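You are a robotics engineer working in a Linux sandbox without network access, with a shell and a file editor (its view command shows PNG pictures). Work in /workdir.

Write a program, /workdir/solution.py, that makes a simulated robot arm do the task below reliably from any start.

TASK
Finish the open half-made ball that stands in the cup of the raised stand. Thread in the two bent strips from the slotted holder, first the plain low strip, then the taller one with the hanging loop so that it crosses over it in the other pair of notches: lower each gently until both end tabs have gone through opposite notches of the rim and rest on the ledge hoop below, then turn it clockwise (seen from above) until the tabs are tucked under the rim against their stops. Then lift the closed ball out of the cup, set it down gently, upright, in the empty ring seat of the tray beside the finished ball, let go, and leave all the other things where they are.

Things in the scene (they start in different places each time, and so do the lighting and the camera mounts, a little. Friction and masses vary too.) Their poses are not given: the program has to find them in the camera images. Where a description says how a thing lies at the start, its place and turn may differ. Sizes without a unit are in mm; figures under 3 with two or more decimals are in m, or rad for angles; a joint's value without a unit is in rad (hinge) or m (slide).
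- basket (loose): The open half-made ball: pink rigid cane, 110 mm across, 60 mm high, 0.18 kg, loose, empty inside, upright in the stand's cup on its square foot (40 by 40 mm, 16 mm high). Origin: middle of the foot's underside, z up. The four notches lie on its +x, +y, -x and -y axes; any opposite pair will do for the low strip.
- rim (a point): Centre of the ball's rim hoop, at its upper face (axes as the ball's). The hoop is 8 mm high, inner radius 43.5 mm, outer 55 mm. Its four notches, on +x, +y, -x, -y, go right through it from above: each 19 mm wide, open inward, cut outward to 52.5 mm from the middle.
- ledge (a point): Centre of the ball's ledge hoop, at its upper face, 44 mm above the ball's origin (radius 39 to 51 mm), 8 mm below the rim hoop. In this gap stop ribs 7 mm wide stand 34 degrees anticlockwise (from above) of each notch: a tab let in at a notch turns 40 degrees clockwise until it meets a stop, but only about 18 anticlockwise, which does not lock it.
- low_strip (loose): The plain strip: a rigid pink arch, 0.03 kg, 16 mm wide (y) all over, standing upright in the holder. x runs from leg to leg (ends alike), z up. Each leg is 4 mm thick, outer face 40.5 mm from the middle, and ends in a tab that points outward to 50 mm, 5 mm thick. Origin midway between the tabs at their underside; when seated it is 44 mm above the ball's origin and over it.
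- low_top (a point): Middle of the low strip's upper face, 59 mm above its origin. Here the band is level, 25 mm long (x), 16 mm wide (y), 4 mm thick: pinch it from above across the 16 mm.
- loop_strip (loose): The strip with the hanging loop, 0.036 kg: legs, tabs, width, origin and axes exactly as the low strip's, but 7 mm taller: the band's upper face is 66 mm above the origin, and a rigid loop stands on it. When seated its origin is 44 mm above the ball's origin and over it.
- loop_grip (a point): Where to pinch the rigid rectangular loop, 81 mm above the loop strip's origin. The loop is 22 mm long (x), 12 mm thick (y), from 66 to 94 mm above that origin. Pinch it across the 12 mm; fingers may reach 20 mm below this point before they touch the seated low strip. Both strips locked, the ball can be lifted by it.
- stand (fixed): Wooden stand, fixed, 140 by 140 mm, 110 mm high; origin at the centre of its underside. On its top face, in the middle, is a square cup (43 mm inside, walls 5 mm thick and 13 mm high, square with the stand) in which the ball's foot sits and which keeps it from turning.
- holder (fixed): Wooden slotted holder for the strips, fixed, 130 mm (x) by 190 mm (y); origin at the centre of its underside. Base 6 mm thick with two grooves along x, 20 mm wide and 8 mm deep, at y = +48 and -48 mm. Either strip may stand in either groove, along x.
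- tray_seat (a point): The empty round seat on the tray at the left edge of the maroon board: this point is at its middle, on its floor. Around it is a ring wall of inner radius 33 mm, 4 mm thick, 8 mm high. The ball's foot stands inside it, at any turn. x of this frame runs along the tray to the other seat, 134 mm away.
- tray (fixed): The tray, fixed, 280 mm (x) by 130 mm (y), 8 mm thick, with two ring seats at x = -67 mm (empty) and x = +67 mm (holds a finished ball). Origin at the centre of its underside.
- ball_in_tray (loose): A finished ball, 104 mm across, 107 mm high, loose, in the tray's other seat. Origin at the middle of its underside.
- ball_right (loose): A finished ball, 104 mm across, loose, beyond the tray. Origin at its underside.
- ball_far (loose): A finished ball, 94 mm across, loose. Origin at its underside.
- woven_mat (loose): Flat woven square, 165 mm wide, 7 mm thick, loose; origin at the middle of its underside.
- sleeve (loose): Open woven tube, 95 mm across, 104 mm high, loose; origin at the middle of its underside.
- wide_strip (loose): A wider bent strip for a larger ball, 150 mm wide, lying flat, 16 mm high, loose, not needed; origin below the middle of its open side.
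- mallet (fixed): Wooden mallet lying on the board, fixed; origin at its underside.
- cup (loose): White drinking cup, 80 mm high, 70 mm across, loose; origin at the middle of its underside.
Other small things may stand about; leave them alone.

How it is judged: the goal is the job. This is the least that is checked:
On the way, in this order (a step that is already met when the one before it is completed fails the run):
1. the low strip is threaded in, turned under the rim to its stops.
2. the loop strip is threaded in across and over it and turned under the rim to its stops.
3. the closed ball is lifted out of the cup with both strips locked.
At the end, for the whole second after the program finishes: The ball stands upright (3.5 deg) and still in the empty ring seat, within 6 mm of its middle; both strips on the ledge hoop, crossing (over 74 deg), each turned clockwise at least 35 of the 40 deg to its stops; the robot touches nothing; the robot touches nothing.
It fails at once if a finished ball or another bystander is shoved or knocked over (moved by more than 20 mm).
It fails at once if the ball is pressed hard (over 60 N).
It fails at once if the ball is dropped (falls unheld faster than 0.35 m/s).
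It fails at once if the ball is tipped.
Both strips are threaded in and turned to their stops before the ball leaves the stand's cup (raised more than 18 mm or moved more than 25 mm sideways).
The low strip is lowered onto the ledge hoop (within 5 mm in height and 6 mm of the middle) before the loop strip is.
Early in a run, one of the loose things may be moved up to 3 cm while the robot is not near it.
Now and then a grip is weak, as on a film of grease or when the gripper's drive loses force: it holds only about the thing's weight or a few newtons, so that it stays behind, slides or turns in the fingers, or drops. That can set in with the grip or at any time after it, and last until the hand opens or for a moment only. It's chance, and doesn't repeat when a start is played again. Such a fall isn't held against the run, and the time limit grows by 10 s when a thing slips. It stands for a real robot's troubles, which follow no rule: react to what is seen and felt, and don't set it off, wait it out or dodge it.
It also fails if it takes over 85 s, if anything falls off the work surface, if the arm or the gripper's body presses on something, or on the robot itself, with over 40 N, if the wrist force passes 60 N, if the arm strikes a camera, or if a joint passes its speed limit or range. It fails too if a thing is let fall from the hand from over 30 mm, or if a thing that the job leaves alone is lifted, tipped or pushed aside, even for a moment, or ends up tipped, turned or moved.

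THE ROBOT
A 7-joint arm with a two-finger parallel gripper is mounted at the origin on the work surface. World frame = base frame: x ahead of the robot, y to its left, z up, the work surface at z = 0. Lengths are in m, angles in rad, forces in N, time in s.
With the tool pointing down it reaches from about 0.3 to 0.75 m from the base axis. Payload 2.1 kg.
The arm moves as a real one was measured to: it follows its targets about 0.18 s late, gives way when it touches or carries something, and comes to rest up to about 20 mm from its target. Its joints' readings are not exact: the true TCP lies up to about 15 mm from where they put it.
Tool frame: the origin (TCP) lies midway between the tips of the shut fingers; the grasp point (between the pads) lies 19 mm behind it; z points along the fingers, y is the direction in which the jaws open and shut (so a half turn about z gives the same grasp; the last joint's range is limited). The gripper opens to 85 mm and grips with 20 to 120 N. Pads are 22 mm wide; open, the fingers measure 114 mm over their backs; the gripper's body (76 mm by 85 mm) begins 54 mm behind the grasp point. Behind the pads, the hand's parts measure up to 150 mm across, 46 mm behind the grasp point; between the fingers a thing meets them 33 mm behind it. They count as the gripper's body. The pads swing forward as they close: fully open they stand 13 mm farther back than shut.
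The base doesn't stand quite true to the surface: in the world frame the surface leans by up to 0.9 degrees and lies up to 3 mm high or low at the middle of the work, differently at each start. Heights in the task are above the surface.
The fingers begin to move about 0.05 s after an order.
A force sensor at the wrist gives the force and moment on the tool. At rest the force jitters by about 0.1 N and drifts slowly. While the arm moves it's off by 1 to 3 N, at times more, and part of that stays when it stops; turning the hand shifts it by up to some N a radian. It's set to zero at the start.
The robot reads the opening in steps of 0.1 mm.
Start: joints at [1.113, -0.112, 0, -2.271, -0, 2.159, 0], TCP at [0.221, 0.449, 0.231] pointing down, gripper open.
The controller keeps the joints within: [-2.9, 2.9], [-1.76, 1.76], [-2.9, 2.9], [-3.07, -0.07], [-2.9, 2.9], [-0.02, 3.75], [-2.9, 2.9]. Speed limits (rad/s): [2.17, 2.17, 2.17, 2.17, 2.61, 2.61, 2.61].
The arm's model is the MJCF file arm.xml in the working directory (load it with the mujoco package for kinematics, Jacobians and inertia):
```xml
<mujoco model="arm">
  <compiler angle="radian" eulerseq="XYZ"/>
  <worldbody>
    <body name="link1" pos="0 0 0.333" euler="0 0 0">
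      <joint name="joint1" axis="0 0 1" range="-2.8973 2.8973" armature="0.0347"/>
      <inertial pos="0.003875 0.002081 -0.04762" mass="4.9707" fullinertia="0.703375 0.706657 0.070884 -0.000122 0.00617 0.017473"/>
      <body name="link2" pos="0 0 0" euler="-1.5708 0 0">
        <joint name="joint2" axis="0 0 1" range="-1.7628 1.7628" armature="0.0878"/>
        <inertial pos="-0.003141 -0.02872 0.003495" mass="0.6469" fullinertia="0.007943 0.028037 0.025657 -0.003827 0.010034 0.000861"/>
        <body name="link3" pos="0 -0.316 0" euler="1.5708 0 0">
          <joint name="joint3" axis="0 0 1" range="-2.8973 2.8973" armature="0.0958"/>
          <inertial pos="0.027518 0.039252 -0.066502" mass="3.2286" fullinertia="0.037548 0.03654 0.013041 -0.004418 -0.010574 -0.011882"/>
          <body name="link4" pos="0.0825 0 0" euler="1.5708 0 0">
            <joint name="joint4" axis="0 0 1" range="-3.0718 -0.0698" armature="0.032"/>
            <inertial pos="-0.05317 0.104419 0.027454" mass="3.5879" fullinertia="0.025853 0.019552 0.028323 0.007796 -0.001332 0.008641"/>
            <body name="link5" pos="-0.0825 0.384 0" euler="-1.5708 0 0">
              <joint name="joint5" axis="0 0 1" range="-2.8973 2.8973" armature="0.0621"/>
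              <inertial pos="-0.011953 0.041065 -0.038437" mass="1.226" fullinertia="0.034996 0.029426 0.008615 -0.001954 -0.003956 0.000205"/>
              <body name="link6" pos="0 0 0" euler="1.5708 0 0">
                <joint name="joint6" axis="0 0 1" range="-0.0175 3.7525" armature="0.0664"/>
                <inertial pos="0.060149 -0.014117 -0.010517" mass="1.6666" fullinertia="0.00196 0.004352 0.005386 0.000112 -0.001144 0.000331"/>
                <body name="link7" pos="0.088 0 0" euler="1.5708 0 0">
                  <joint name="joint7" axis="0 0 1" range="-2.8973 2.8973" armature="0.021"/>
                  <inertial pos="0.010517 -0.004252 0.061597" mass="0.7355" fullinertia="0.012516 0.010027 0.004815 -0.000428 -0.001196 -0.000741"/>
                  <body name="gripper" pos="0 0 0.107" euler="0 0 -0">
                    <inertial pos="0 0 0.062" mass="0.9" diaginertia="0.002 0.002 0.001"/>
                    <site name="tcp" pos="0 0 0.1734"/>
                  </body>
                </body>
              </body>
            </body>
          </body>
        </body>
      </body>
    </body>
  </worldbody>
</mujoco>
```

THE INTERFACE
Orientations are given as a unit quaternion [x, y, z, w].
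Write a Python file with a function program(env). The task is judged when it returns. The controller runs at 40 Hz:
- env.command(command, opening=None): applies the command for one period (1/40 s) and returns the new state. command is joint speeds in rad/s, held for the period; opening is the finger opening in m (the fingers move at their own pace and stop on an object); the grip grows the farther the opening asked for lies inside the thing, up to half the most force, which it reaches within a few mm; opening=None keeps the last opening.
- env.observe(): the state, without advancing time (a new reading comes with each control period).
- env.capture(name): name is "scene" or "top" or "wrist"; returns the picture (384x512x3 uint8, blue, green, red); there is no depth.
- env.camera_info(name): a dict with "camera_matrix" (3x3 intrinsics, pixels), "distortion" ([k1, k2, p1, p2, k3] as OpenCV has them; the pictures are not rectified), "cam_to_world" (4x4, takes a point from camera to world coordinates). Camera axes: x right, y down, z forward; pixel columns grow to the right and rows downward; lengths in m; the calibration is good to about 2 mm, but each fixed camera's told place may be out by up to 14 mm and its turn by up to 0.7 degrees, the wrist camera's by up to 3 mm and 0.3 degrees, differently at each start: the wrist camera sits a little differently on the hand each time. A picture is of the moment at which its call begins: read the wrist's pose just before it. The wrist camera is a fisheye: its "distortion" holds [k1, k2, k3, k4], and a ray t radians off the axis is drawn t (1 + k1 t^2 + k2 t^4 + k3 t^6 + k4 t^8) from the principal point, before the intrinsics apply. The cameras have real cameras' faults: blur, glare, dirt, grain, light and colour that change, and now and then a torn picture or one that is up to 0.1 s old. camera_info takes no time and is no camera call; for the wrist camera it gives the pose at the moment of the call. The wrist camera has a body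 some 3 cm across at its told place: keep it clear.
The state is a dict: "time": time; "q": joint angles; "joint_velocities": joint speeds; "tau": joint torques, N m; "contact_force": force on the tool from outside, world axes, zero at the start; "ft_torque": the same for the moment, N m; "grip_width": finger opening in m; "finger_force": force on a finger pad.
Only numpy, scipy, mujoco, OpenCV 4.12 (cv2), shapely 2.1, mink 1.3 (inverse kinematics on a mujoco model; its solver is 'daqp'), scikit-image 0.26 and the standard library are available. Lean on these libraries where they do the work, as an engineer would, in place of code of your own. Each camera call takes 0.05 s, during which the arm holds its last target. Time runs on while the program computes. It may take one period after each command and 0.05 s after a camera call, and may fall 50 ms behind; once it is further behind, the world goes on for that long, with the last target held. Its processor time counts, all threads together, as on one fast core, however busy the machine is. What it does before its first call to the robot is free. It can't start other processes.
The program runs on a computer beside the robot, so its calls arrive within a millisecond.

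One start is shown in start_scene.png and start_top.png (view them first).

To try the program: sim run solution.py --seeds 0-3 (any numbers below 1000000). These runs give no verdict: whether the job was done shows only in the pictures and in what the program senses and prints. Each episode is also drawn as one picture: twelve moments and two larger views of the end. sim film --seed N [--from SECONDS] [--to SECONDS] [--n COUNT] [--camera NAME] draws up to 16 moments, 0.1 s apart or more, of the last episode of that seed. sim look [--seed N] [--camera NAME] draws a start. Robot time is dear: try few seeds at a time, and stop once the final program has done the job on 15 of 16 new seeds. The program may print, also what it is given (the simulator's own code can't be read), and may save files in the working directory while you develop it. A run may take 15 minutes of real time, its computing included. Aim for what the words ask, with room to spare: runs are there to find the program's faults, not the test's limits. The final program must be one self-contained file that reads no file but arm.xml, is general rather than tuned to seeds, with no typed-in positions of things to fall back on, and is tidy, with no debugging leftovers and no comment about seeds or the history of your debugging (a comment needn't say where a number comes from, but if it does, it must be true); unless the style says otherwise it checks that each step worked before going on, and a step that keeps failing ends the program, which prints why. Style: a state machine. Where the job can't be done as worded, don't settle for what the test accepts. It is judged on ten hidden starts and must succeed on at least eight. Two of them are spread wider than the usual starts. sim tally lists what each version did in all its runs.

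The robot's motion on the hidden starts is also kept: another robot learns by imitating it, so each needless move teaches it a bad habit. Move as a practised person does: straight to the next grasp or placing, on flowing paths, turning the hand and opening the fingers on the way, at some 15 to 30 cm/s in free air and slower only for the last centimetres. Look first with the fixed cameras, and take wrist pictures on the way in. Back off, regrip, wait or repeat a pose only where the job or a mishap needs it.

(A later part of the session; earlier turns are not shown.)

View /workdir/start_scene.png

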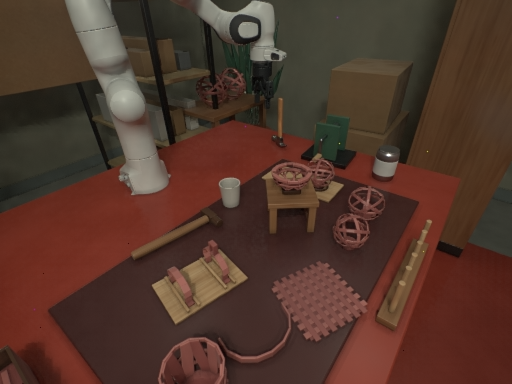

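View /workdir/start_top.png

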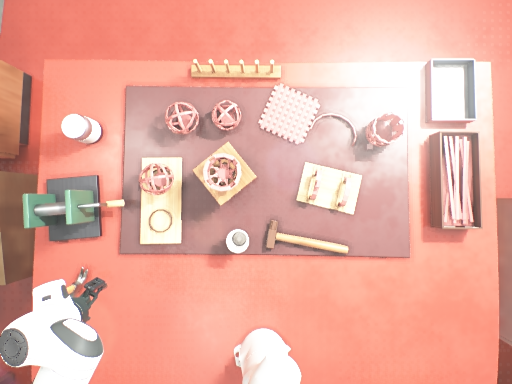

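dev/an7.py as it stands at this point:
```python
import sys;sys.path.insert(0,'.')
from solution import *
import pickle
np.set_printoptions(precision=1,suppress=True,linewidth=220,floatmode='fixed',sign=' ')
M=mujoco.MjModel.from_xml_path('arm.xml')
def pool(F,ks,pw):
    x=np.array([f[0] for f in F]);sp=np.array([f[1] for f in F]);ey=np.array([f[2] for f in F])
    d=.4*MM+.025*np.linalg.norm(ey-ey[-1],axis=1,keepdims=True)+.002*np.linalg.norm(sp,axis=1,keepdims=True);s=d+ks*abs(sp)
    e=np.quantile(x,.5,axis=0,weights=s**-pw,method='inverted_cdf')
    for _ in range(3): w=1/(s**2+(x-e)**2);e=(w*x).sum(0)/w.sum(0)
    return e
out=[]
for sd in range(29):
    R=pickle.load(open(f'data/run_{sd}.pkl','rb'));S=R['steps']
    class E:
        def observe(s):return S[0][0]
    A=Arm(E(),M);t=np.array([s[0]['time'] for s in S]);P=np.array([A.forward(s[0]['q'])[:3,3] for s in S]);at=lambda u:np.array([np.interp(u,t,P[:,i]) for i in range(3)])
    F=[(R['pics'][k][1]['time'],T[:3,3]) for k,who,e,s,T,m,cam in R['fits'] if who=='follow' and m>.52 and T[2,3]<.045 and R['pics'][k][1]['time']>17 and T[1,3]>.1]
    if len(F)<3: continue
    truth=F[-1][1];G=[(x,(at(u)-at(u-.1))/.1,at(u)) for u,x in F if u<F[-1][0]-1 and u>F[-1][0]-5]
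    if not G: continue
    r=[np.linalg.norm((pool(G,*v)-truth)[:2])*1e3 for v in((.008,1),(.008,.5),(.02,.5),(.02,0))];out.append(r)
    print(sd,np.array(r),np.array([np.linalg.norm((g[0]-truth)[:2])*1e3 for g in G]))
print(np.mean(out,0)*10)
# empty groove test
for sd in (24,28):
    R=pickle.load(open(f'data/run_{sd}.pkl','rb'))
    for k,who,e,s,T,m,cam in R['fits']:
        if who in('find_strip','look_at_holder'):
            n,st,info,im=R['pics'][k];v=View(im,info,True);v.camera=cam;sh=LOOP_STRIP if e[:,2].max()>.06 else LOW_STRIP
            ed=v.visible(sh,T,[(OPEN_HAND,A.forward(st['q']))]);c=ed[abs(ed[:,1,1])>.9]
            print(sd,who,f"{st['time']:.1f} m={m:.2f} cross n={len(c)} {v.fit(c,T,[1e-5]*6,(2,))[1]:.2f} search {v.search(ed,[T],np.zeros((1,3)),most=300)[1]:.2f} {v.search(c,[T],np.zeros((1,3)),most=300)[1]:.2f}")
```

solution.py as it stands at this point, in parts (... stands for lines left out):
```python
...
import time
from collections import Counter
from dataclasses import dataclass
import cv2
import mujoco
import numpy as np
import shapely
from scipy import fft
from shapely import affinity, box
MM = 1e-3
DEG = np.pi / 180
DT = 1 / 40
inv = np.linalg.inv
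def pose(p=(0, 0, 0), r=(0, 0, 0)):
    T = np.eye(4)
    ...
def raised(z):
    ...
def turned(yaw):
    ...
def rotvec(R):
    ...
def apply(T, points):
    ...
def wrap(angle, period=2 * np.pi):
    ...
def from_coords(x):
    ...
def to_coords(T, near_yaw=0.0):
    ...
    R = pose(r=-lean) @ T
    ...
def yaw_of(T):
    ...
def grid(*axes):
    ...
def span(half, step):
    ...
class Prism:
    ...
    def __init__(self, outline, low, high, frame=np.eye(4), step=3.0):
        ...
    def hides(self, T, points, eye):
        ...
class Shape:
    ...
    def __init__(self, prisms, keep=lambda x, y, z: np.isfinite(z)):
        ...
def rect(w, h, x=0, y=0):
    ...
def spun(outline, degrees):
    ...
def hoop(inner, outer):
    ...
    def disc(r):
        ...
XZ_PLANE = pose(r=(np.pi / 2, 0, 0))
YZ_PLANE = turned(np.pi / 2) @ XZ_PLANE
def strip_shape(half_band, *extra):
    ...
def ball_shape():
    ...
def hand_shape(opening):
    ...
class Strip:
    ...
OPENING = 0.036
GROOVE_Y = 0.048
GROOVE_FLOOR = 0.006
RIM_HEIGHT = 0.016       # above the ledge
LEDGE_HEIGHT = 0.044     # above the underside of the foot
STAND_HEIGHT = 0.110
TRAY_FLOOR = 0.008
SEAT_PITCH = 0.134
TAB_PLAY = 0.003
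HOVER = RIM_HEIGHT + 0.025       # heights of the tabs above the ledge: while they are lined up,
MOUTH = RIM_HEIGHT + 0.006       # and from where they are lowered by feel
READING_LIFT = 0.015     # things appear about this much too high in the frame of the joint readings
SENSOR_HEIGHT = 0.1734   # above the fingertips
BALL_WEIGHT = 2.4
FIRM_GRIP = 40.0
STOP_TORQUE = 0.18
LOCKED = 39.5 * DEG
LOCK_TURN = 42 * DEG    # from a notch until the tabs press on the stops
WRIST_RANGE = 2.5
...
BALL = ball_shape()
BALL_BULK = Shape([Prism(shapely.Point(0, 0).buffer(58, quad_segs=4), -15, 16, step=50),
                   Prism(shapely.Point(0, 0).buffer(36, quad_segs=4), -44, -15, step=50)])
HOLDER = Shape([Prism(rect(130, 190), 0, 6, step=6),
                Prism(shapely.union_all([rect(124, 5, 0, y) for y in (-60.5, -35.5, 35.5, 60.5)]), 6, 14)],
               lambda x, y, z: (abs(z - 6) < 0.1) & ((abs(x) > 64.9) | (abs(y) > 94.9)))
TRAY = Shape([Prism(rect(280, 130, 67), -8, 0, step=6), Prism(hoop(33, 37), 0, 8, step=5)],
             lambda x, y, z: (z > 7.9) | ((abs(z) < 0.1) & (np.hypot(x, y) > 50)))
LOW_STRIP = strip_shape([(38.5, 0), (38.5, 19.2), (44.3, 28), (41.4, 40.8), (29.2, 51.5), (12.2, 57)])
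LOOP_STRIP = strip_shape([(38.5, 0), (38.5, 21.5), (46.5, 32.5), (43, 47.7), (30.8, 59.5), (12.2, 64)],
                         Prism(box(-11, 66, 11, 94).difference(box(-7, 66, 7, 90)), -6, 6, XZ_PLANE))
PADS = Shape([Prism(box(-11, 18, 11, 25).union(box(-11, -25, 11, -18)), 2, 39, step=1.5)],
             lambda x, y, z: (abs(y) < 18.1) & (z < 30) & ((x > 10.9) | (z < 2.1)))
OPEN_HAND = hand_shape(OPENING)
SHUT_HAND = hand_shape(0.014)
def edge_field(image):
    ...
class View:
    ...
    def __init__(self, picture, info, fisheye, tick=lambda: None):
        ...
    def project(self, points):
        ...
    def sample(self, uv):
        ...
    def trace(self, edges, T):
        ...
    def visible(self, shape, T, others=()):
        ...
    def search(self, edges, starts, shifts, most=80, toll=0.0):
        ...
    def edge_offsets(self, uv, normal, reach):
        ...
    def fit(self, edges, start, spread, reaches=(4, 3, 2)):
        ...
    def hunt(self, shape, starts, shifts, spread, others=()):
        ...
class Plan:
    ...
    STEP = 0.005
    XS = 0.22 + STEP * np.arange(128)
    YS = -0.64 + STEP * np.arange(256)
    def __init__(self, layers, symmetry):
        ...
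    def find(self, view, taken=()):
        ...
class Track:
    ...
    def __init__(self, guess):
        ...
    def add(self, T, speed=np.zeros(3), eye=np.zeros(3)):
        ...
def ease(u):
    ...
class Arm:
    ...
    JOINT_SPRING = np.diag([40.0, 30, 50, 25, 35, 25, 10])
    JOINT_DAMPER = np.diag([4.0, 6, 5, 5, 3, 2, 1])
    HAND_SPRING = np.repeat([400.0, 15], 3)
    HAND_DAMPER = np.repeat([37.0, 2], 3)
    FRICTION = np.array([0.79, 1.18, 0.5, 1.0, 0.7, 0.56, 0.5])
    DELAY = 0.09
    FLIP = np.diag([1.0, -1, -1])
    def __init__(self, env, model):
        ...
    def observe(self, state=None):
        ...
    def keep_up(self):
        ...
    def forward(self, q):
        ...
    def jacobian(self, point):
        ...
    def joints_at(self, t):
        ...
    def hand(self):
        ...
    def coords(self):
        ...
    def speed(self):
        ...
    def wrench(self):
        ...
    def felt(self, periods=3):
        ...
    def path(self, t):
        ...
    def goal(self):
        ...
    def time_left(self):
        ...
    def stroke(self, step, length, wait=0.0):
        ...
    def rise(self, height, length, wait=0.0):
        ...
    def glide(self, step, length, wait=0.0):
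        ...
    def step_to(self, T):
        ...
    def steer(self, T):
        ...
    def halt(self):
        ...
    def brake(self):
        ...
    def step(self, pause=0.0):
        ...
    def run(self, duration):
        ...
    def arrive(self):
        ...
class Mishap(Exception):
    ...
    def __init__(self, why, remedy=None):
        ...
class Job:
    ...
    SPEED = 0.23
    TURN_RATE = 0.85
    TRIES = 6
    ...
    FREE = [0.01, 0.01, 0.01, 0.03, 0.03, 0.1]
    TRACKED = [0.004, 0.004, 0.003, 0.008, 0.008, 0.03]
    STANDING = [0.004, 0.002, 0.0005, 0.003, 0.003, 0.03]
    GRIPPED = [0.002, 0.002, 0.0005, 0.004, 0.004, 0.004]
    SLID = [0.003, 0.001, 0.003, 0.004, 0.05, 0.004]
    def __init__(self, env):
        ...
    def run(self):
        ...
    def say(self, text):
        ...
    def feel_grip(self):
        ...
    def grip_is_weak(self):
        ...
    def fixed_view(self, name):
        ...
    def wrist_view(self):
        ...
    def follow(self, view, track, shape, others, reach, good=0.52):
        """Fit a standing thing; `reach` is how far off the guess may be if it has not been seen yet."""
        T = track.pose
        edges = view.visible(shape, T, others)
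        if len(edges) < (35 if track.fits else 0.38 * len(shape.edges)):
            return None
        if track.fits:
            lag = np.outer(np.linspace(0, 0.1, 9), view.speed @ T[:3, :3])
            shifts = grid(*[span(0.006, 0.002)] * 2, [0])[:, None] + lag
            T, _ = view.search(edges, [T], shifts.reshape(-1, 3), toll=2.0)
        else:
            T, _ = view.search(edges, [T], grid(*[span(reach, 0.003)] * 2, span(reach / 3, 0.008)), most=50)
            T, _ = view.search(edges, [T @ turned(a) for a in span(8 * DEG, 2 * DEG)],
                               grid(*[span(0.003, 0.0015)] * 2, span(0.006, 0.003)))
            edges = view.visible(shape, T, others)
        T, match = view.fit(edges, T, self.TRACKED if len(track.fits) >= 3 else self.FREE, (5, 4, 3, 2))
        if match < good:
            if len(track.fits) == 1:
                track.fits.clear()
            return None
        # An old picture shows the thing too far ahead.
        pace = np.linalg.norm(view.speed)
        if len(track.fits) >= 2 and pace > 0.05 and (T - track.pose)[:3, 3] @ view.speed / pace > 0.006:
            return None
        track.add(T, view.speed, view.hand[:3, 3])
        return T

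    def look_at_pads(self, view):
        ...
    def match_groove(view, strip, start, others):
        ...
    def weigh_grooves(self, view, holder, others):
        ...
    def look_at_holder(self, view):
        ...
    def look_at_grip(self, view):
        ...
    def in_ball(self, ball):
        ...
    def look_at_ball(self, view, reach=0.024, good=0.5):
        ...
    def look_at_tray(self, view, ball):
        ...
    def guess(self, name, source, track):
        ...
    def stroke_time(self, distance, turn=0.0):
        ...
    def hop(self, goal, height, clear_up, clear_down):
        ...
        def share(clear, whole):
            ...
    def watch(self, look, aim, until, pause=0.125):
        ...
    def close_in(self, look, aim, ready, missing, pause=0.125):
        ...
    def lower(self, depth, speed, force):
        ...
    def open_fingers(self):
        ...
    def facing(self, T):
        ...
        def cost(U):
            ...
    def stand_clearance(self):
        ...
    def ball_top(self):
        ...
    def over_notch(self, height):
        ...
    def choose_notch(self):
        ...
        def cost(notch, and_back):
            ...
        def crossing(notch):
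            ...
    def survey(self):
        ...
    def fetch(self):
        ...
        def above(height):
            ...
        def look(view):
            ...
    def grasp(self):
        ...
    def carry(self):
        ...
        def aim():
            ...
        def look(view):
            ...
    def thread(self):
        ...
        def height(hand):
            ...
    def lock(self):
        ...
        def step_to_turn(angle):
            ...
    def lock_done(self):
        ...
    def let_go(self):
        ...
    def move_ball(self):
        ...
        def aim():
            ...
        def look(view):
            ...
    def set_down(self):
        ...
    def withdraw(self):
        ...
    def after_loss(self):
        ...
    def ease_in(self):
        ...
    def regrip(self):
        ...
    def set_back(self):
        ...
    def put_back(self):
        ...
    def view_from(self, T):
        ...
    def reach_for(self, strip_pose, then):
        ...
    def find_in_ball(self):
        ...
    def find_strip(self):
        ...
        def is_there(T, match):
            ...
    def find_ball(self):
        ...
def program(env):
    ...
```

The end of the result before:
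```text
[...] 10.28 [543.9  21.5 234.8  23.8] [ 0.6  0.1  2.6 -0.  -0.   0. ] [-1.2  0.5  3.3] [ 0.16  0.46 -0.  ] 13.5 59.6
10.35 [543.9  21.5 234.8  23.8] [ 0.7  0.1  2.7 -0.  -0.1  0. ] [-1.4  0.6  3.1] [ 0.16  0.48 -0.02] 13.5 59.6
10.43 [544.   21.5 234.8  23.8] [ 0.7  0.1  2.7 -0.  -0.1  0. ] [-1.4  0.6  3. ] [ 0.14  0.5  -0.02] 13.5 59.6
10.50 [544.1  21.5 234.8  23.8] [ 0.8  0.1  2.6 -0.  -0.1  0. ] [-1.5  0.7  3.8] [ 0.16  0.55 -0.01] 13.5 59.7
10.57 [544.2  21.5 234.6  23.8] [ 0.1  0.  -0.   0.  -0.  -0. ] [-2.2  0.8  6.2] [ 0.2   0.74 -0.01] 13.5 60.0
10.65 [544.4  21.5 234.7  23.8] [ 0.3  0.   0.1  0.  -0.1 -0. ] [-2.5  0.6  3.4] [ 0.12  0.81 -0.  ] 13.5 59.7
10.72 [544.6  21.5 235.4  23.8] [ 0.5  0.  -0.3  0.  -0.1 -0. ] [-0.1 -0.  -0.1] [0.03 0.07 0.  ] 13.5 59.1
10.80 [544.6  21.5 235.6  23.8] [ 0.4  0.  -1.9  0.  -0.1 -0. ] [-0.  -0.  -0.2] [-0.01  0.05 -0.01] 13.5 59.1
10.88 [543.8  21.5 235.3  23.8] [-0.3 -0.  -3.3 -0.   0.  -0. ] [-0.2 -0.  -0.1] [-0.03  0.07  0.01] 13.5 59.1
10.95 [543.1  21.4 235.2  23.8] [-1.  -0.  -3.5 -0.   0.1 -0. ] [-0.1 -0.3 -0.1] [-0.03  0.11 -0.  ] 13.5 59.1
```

```bash
cd /workdir && python dev/show.py 11 f 0 7.2; python dev/show.py 11 s 3.6 5.0 2;  python dev/show.py 11 p 3.2 7
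```

View /workdir/m.png

```text
0.05 survey         n=104 m=0.91 [ 445.56 -301.42    6.     -0.29    0.17  -31.69] hand [221. 448. 229.]
0.53 look_at_pads   n= 68 m=0.38 [-4.73  2.02  0.3   0.    0.   -0.  ] hand [223. 443. 226.]
0.80 look_at_pads   n= 68 m=0.85 [ 4.73  1.3  -1.84  0.    0.    0.  ] hand [233. 414. 228.]
1.07 look_at_pads   n= 68 m=0.85 [ 5.59  0.09 -2.1   0.    0.    0.  ] hand [253. 356. 229.]
1.35 look_at_pads   n= 68 m=0.77 [ 5.81 -0.1  -1.98  0.    0.    0.  ] hand [280. 278. 228.]
1.62 look_at_pads   n= 68 m=0.73 [ 6.61 -0.03 -1.94  0.    0.    0.  ] hand [307. 197. 229.]
1.90 look_at_pads   n= 68 m=0.64 [ 5.43  0.13 -0.73  0.    0.   -0.  ] hand [336. 115. 228.]
2.17 follow         n= 55 m=0.92 [ 459.76 -280.93   32.46    0.35    0.23  -31.8 ] hand [364.  33. 229.]
2.17 look_at_holder n=132 m=0.49 [ 482.05 -237.14   38.55    0.34    0.23  -31.96] hand [364.  33. 229.]
2.45 follow         n= 88 m=0.86 [ 466.58 -292.27   22.57    0.58   -1.29  -31.39] hand [394. -49. 228.]
2.45 look_at_holder n=135 m=0.54 [ 489.14 -249.79   29.36    0.6    -1.24  -32.3 ] hand [394. -49. 228.]
2.73 follow         n= 79 m=0.91 [ 467.58 -298.23   18.58   -0.31   -0.9   -31.84] hand [ 430. -123.  237.]
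3.00 follow         n= 96 m=0.90 [ 467.32 -301.27   16.41   -0.44   -0.99  -31.85] hand [ 466. -188.  239.]
3.27 follow         n= 93 m=0.90 [ 466.94 -302.39   14.35   -1.09   -1.3   -31.92] hand [ 484. -237.  187.]
3.45 follow         n= 89 m=0.88 [ 466.53 -302.23   14.57   -1.11   -1.72  -31.86] hand [ 488. -247.  147.]
3.65 follow         n= 86 m=0.79 [ 466.44 -301.99   14.55   -1.78   -1.95  -31.92] hand [ 489. -250.  117.]
3.85 follow         n= 81 m=0.74 [ 465.97 -301.83   14.44   -0.09   -1.42  -31.78] hand [ 488. -250.   99.]
4.78 look_at_grip   n= 71 m=0.48 [  2.51  -1.23 -43.17  -0.12  -0.     0.15] hand [ 488. -249.   86.]
4.97 look_at_grip   n= 71 m=0.42 [  2.55  -0.08 -42.98   0.08   0.02  -0.09] hand [ 488. -247.  133.]
5.17 look_at_grip   n= 71 m=0.31 [  2.53   0.17 -43.07   0.01   0.04  -0.02] hand [ 491. -221.  185.]
5.17 look_at_grip   n= 74 m=0.32 [-11.54   0.04 -47.89   0.03  15.55  -0.04] hand [ 491. -221.  185.]
5.38 look_at_grip   n= 71 m=0.32 [  2.48  -0.66 -43.04  -0.04   0.08  -0.02] hand [ 501. -171.  235.]
5.38 follow         n=164 m=0.63 [539.49  12.43 173.46   1.61   1.75  23.42] hand [ 501. -171.  235.]
5.58 look_at_grip   n= 71 m=0.33 [  2.33  -0.61 -43.17  -0.03   0.07  -0.01] hand [ 512. -118.  267.]
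5.58 follow         n=280 m=0.75 [542.92  15.13 169.3   -2.02   0.05  23.12] hand [ 512. -118.  267.]
5.78 look_at_grip   n= 71 m=0.33 [  2.39  -1.01 -42.99  -0.02   0.09  -0.02] hand [522. -67. 270.]
5.78 look_at_grip   n= 73 m=0.35 [  4.63  -1.12 -49.87  -0.05  -0.96   0.01] hand [522. -67. 270.]
5.78 follow         n=241 m=0.72 [544.16  17.57 168.48  -1.49  -0.43  23.39] hand [522. -67. 270.]
5.97 look_at_grip   n= 71 m=0.35 [  2.48  -0.8  -43.06  -0.03   0.06   0.02] hand [531. -20. 265.]
5.97 follow         n=164 m=0.82 [544.34  19.41 166.87  -0.09  -0.39  23.43] hand [531. -20. 265.]
6.12 look_at_grip   n= 71 m=0.31 [  2.57  -0.99 -43.19  -0.03   0.01   0.09] hand [538.   5. 258.]
6.12 look_at_grip   n= 74 m=0.37 [  4.52  -1.4  -50.18  -0.05  -0.82   0.15] hand [538.   5. 258.]
6.12 follow         n=195 m=0.84 [544.54  20.31 167.11  -0.3   -0.76  23.76] hand [538.   5. 258.]
6.28 look_at_grip   n= 71 m=0.36 [  2.45  -0.95 -43.15  -0.04   0.02   0.13] hand [541.  15. 253.]
6.28 look_at_grip   n= 74 m=0.38 [  4.47  -1.24 -50.45  -0.05  -0.81   0.17] hand [541.  15. 253.]
6.28 follow         n=206 m=0.91 [544.59  20.8  167.04  -0.13  -0.93  23.92] hand [541.  15. 253.]
6.45 look_at_grip   n= 71 m=0.32 [ -0.9   -0.81 -43.21  -0.04   0.04   0.11] hand [541.  17. 251.]
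6.45 look_at_grip   n= 73 m=0.39 [  3.77  -1.11 -49.61  -0.05  -0.27   0.11] hand [541.  17. 251.]
6.45 follow         n=210 m=0.90 [544.51  20.92 166.97  -0.14  -0.98  23.93] hand [541.  17. 251.]
6.60 look_at_grip   n= 71 m=0.32 [ -0.91  -0.89 -43.28  -0.03   0.06   0.1 ] hand [541.  18. 247.]
6.60 look_at_grip   n= 72 m=0.39 [  3.66  -1.02 -49.39  -0.05  -0.39   0.13] hand [541.  18. 247.]
6.60 follow         n=209 m=0.90 [544.49  20.99 167.05  -0.11  -0.95  23.92] hand [541.  18. 247.]
3.62 [ 489.2 -249.7  119.1  -32.3] [ 1.2 -0.3  0.4 -0.  -0.   0. ] [ 0.6  0.1 -0.4] [-0.    0.08 -0.01] 36.0 0.0
3.73 [ 488.8 -249.7  110.6  -32.3] [ 0.6 -0.2  0.4 -0.  -0.   0. ] [-0.7  0.7  0.7] [ 0.03  0.06 -0.01] 36.0 0.0
3.77 [ 488.6 -249.6  106.   -32.3] [ 0.4 -0.1  0.4 -0.  -0.   0. ] [ 0.2  0.3 -0.3] [-0.    0.1   0.01] 36.0 0.0
3.83 [ 488.3 -249.5  101.4  -32.3] [ 0.1 -0.1  0.3 -0.  -0.   0. ] [ 0.2  0.  -0.6] [ 0.02  0.09 -0.  ] 36.0 0.0
3.92 [ 488.4 -249.6   92.1  -32.4] [ 0.1 -0.2  0.2 -0.  -0.  -0. ] [-0.1  0.4  0.2] [ 0.02  0.08 -0.  ] 36.0 0.0
3.98 [ 488.5 -249.6   87.3  -32.4] [ 0.1 -0.3  0.1 -0.  -0.  -0.1] [0.2 0.4 0.3] [-0.01  0.09  0.01] 36.0 0.0
4.03 [ 488.5 -249.7   82.8  -32.4] [ 0.1 -0.4  0.1 -0.  -0.  -0.1] [0.2 0.4 0.2] [ 0.02  0.09 -0.01] 36.0 0.0
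4.08 [ 488.6 -249.6   78.5  -32.4] [ 0.1 -0.4  0.2 -0.  -0.  -0.1] [ 0.  -0.5 -0.4] [-0.   0.1  0. ] 36.0 0.0
4.12 [ 488.6 -249.6   75.1  -32.4] [ 0.2 -0.3  0.2 -0.  -0.  -0.1] [-0.6 -0.4 -1.1] [ 0.02  0.09 -0.01] 36.0 0.0
4.17 [ 488.7 -249.5   73.   -32.4] [ 0.2 -0.3  0.1 -0.  -0.  -0.1] [-0.3 -0.  -0.9] [0.   0.09 0.  ] 36.0 0.0
4.22 [ 488.7 -249.4   72.1  -32.4] [ 0.2 -0.2 -0.1 -0.  -0.  -0.1] [-0.1  0.4 -0.2] [0.02 0.09 0.01] 36.0 0.0
4.28 [ 488.7 -249.4   71.9  -32.4] [ 0.2 -0.2 -0.1 -0.  -0.  -0.1] [-0.3  0.1  0. ] [0.01 0.12 0.  ] 30.1 0.0
4.33 [ 488.7 -249.4   71.9  -32.4] [ 0.2 -0.2 -0.1 -0.  -0.  -0.1] [-0.2  0.2 -0. ] [ 0.01  0.11 -0.01] 22.8 0.0
4.38 [ 488.7 -249.4   71.9  -32.4] [ 0.2 -0.2 -0.1 -0.  -0.  -0.1] [-0.1  0.1  1.3] [ 0.05  0.11 -0.01] 15.4 15.4
4.42 [ 488.8 -249.4   72.2  -32.4] [ 0.3 -0.2  0.1 -0.  -0.  -0.1] [-0.1  0.   0.5] [-0.01  0.12  0.01] 13.5 58.7
4.47 [ 488.8 -249.4   72.2  -32.4] [ 0.3 -0.2  0.1 -0.  -0.  -0.1] [0.  0.4 0.3] [0.03 0.1  0.01] 13.5 58.7
4.53 [ 488.8 -249.4   72.2  -32.4] [ 0.3 -0.2  0.1 -0.  -0.  -0.1] [-0.2  0.3  0.5] [ 0.04  0.11 -0.  ] 13.5 58.7
4.58 [ 488.8 -249.4   72.3  -32.4] [ 0.3 -0.2  0.1 -0.  -0.  -0.1] [-0.   0.3 -0.5] [0.01 0.05 0.01] 13.5 58.7
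4.62 [ 488.7 -249.4   72.9  -32.4] [ 0.2 -0.2  0.  -0.  -0.  -0.1] [-0.6  0.4 -1. ] [ 0.02  0.08 -0.  ] 13.5 58.7
4.67 [ 488.5 -249.3   75.   -32.4] [ 0.1 -0.  -0.3 -0.  -0.  -0.1] [-0.4 -0.2 -1.9] [-0.    0.11 -0.  ] 13.5 58.7
4.72 [ 488.3 -249.1   79.2  -32.4] [-0.1  0.2 -0.8 -0.  -0.  -0. ] [-0.9  0.3 -2.6] [ 0.03  0.1  -0.01] 13.5 58.7
4.78 [ 488.  -248.9   86.   -32.4] [-0.3  0.5 -1.2  0.   0.  -0. ] [-0.9  1.  -1.9] [ 0.    0.11 -0.01] 13.5 58.7
4.88 [ 487.4 -248.3  106.9  -32.3] [-0.8  1.1 -1.5  0.1  0.1 -0. ] [ 0.6  0.1 -0.9] [0.03 0.14 0.01] 13.5 58.7
4.92 [ 487.4 -247.9  119.6  -32.3] [-0.8  1.  -1.3  0.1  0.  -0.1] [-0.1 -0.8 -0.8] [-0.13  0.13 -0.03] 13.5 58.7
4.97 [ 487.6 -246.5  132.6  -31.9] [-0.9  0.7 -1.1  0.1 -0.  -0. ] [-0.4 -3.1  0. ] [-0.12  0.13 -0.02] 13.5 58.7
```

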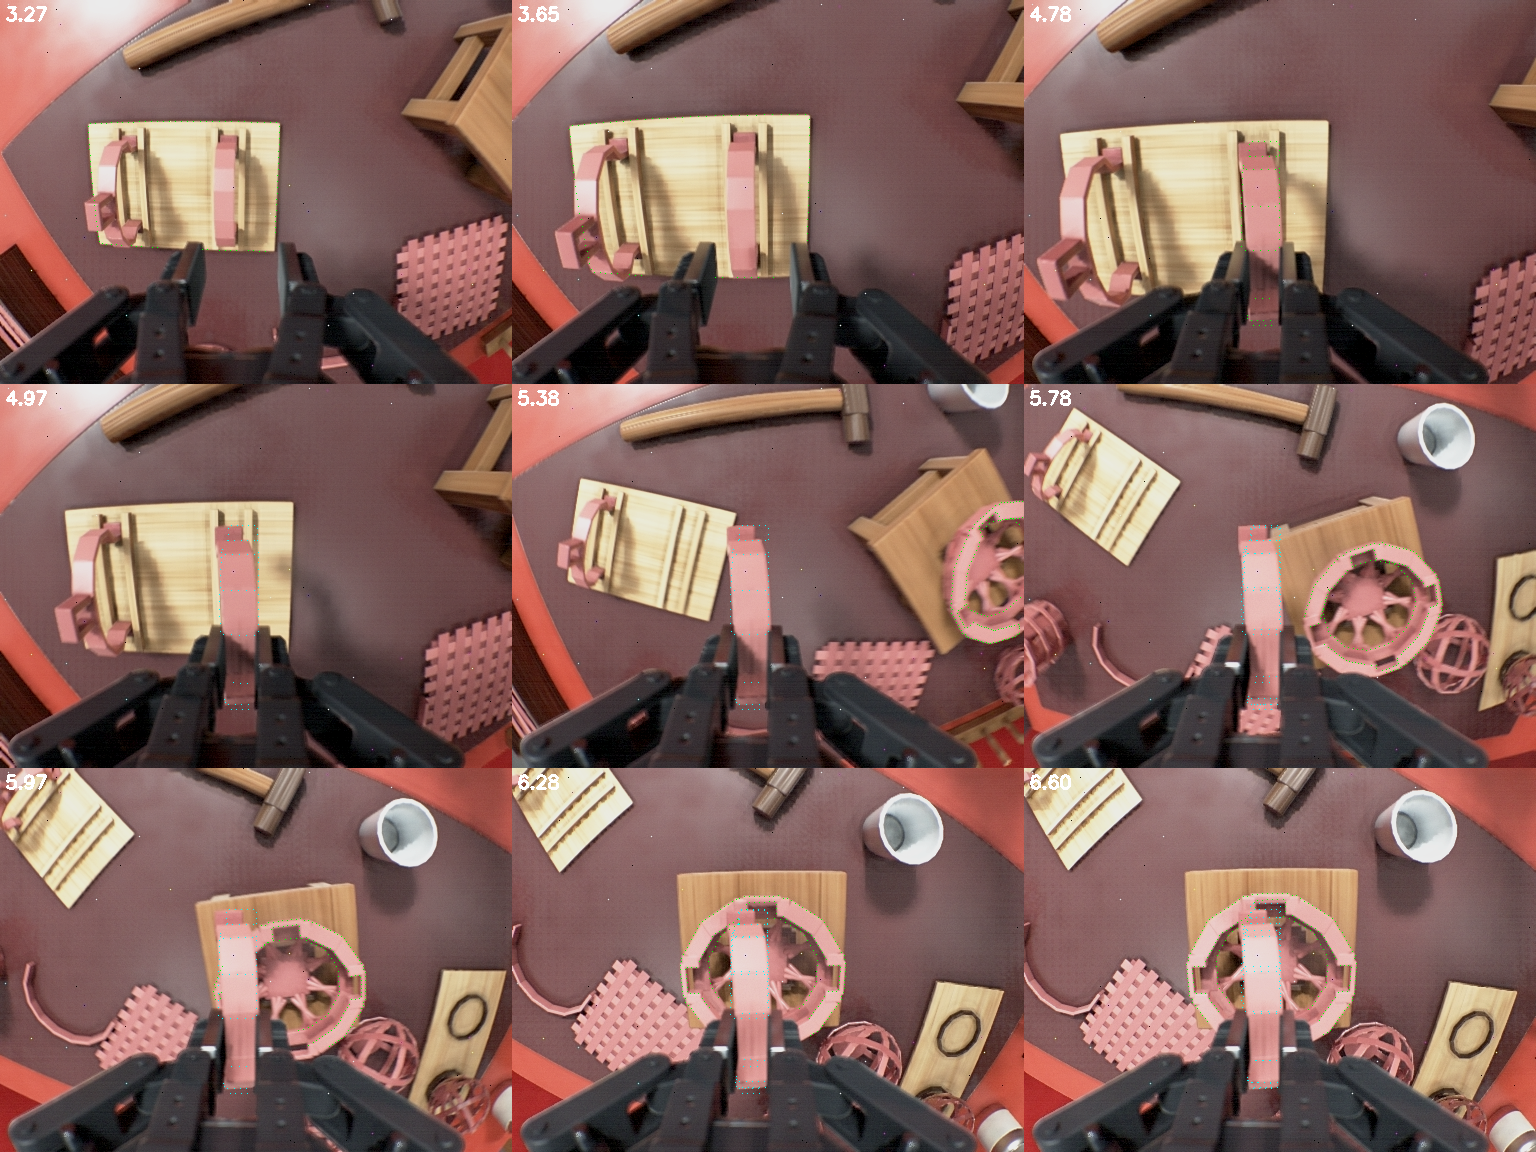

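```bash
cd /workdir && python - <<'E'
s=open('solution.py').read()
a=s.index("        # An old picture shows");b=s.index("        track.add(T, view.speed")
open('solution.py','w').write(s[:a]+s[b:])
E
cat > dev/an8.py <<'E'
exec(open('dev/an7.py').read().split('out=[]')[0])
V=((.008,1),(.008,.5),(.015,1),(.015,.5));res={}
for sd in range(9,29):
    R=pickle.load(open(f'data/run_{sd}.pkl','rb'));S=R['steps']
    class E:
        def observe(s):return S[0][0]
    A=Arm(E(),M);t=np.array([s[0]['time'] for s in S]);P=np.array([A.forward(s[0]['q'])[:3,3] for s in S]);at=lambda u:np.array([np.interp(u,t,P[:,i]) for i in range(3)])
    G=[];last=None
    for k,who,e,s,T,m,cam in R['fits']:
        if who!='follow' or m<.52: continue
        u=R['pics'][k][1]['time'];kind='ball' if T[2,3]>.1 else 'holder' if T[1,3]<0 else 'tray'
        if last is None or last[0]!=kind or u-last[1]>.9: G.append((kind,[]))
        last=kind,u;G[-1][1].append((T[:3,3],(at(u)-at(u-.1))/.1,at(u)))
    for kind,F in G:
        if len(F)<5 or kind=='tray': continue
        truth=np.median([f[0] for f in F[-3:]],0)
        for back in (0,2,3): res.setdefault((kind,back),[]).append([np.linalg.norm(pool(F[:len(F)-back],*v)-truth)*1e3 for v in V])
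for k,r in res.items(): print(k,len(r),np.mean(r,0)*10,np.max(r,0))
E
python dev/an8.py; sim film --seed 11 --from 53 --to 57 --n 12 --camera wrist
```

```text
('holder', 0) 42 [ 5.3  3.9  6.9  5.4] [ 7.1  1.5  7.1  1.6]
('holder', 2) 42 [ 18.0  17.3  22.4  22.1] [ 5.7  5.6  5.4  5.3]
('holder', 3) 42 [ 23.4  24.7  27.0  27.9] [ 5.2  6.2  4.9  6.5]
('ball', 0) 36 [ 0.9  0.9  1.0  1.0] [ 0.2  0.2  0.3  0.3]
('ball', 2) 36 [ 3.4  3.5  3.6  3.7] [ 1.1  1.1  1.3  1.3]
('ball', 3) 36 [ 6.3  6.4  6.8  6.9] [ 2.6  2.6  2.7  2.8]
picture: /workdir/pics/part_0_11.png
```

View /workdir/pics/part_0_11.png

```bash
cd /workdir && python dev/show.py 11 s 53.2 55.5 3
```

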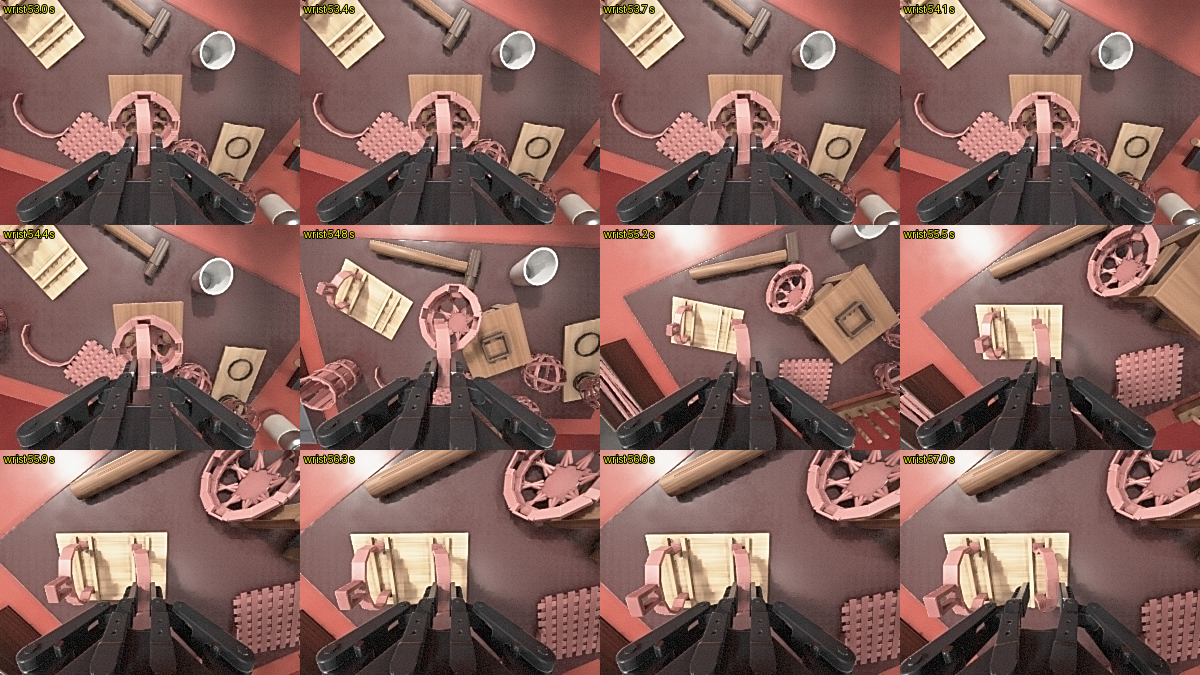

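```text
53.25 [544.2  21.9 232.   23.7] [-0.7 -0.2 -0.2 -0.  -0.  -0. ] [ 0.5  0.2 -1.7] [ 0.18 -0.23  0.01] 13.5 59.3
53.33 [544.2  21.9 232.1  23.7] [-0.7 -0.2 -0.1 -0.  -0.  -0. ] [ 0.4  0.4 -1.7] [ 0.18 -0.23 -0.  ] 13.5 59.3
53.40 [544.2  21.9 231.7  23.7] [-0.7 -0.2 -0.1 -0.   0.  -0. ] [ 0.1  0.3 -0.6] [ 0.12 -0.15 -0.  ] 13.5 59.3
53.48 [544.   21.9 230.7  23.7] [-0.9 -0.2  0.2 -0.   0.1 -0. ] [-1.   0.  -0.1] [0.01 0.04 0.01] 13.5 59.2
53.55 [543.8  21.9 229.6  23.7] [-1.1 -0.2  1.  -0.   0.2 -0. ] [-0.9  0.1  0.1] [0.01 0.08 0.01] 13.5 59.3
53.62 [544.5  21.9 229.3  23.7] [ 0.5  0.  -0.1  0.  -0.1  0. ] [-1.3  0.4  2.4] [ 0.05  0.43 -0.  ] 13.5 59.5
53.70 [544.5  21.9 229.6  23.7] [ 0.5  0.   0.2  0.  -0.1 -0. ] [-0.4  0.3  0.1] [-0.02  0.06  0.02] 13.5 59.3
53.77 [543.8  21.9 231.   23.7] [-0.2 -0.   0.5 -0.   0.   0. ] [-0.1  0.4 -2.7] [ 0.17 -0.2  -0.  ] 13.5 59.2
53.85 [544.4  21.9 233.   23.7] [ 0.4  0.   0.1  0.  -0.   0. ] [ 0.3  1.5 -2.9] [ 0.39 -0.39 -0.01] 13.5 59.4
53.92 [545.4  22.  234.7  23.7] [ 1.4  0.1 -0.9  0.  -0.1  0. ] [ 1.1  1.4 -3.4] [ 0.47 -0.52 -0.  ] 13.5 59.4
54.00 [545.5  22.  235.8  23.7] [ 1.5  0.1 -2.5  0.  -0.1  0. ] [ 1.8  1.8 -4.1] [ 0.58 -0.68 -0.01] 13.5 59.5
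54.08 [544.9  22.  236.5  23.7] [ 1.   0.1 -4.  -0.   0.1  0. ] [ 1.8  1.4 -3.9] [ 0.56 -0.68 -0.  ] 13.5 59.5
54.15 [544.2  21.9 236.9  23.7] [ 0.3  0.  -4.3 -0.   0.2  0. ] [ 1.7  1.3 -4.5] [ 0.57 -0.71 -0.01] 13.5 59.5
54.23 [543.7  21.9 237.7  23.7] [-0.2  0.2 -3.5 -0.   0.2  0. ] [ 1.7  1.9 -4.6] [ 0.64 -0.71 -0.  ] 13.5 59.5
54.30 [543.3  20.7 239.1  23.4] [-0.2  1.  -2.1 -0.   0.1  0.1] [ 1.8  3.4 -4.9] [ 0.81 -0.77 -0.  ] 13.5 59.5
54.38 [542.2  16.1 240.5  22.4] [-0.2  1.8 -0.7 -0.  -0.   0.2] [ 0.9  2.7 -1.9] [ 0.56 -0.2  -0.01] 13.5 59.4
54.45 [539.9   6.  242.   20.3] [-0.5  1.7  0.8 -0.  -0.1  0.1] [ 0.7  4.9 -1.1] [ 0.69 -0.17 -0.02] 13.5 59.6
54.52 [536.4  -9.3 243.1  17.2] [-1.   0.9  1.9 -0.1 -0.1  0.1] [ 1.1  3.  -1.4] [ 0.5  -0.18 -0.01] 13.5 59.5
54.60 [532.4 -28.7 243.6  13.4] [-1.3 -0.2  2.5 -0.1 -0.1  0.1] [-0.7  0.5 -0.8] [ 0.26 -0.03 -0.01] 13.5 59.4
54.67 [528.  -49.9 243.3   9.2] [-1.6 -1.2  2.2 -0.1  0.   0. ] [ 0.9 -0.3 -0.3] [-0.02  0.07  0.01] 13.4 60.1
54.75 [524.1 -71.  243.1   5. ] [-1.4 -1.9  1.9 -0.2  0.1  0. ] [ 0.5 -1.7  0.4] [-0.04  0.12  0.  ] 13.4 60.3
54.83 [520.7 -91.4 243.1   0.9] [-0.6 -1.9  1.9 -0.2  0.1  0.1] [ 0.4  0.3 -0.2] [-0.04  0.01 -0.01] 13.4 60.3
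54.90 [ 516.9 -111.1  243.1   -3.3] [-0.3 -1.2  1.9 -0.2  0.1  0.1] [-0.4 -1.  -0.9] [-0.17  0.08  0.01] 13.4 60.1
54.98 [ 513.2 -130.4  243.1   -7.5] [ 0.2 -0.1  2.  -0.2  0.1  0.1] [-0.2 -0.4 -0.7] [-0.01  0.11  0.01] 13.4 59.1
55.05 [ 509.6 -149.9  242.9  -11.6] [ 0.7  0.8  1.8 -0.1  0.   0.2] [-0.2 -0.1 -0.3] [0.03 0.08 0.01] 13.4 58.9
55.12 [ 505.5 -170.   241.1  -15.8] [ 0.8  1.   1.3 -0.1  0.1  0.2] [-0.4 -0.6  0.8] [0.   0.06 0.02] 13.2 58.9
55.20 [ 501.4 -190.7  234.5  -20. ] [ 0.7  0.6  1.  -0.   0.1  0.1] [-0.5  1.6  1.6] [-0.01  0.17  0.  ] 13.2 58.9
55.27 [ 497.9 -210.6  221.8  -24. ] [ 1.  -0.   1.2 -0.   0.1  0.1] [-1.   0.9  0.6] [-0.1   0.11 -0.01] 13.2 58.9
55.35 [ 495.3 -227.8  205.2  -27.5] [ 1.6 -0.9  1.4 -0.   0.   0.1] [-2.2 -0.3 -0.3] [-0.17  0.12 -0.01] 13.2 58.9
55.42 [ 493.4 -240.4  187.7  -30. ] [ 2.  -1.6  1.1 -0.  -0.   0. ] [-0.6 -2.2  0. ] [-0.19  0.1  -0.03] 13.2 58.9
55.50 [ 492.  -247.9  169.8  -31.6] [ 1.9 -1.8  0.6 -0.  -0.  -0. ] [-1.2 -1.4  0.4] [-0.16  0.09 -0.03] 13.2 58.9
```

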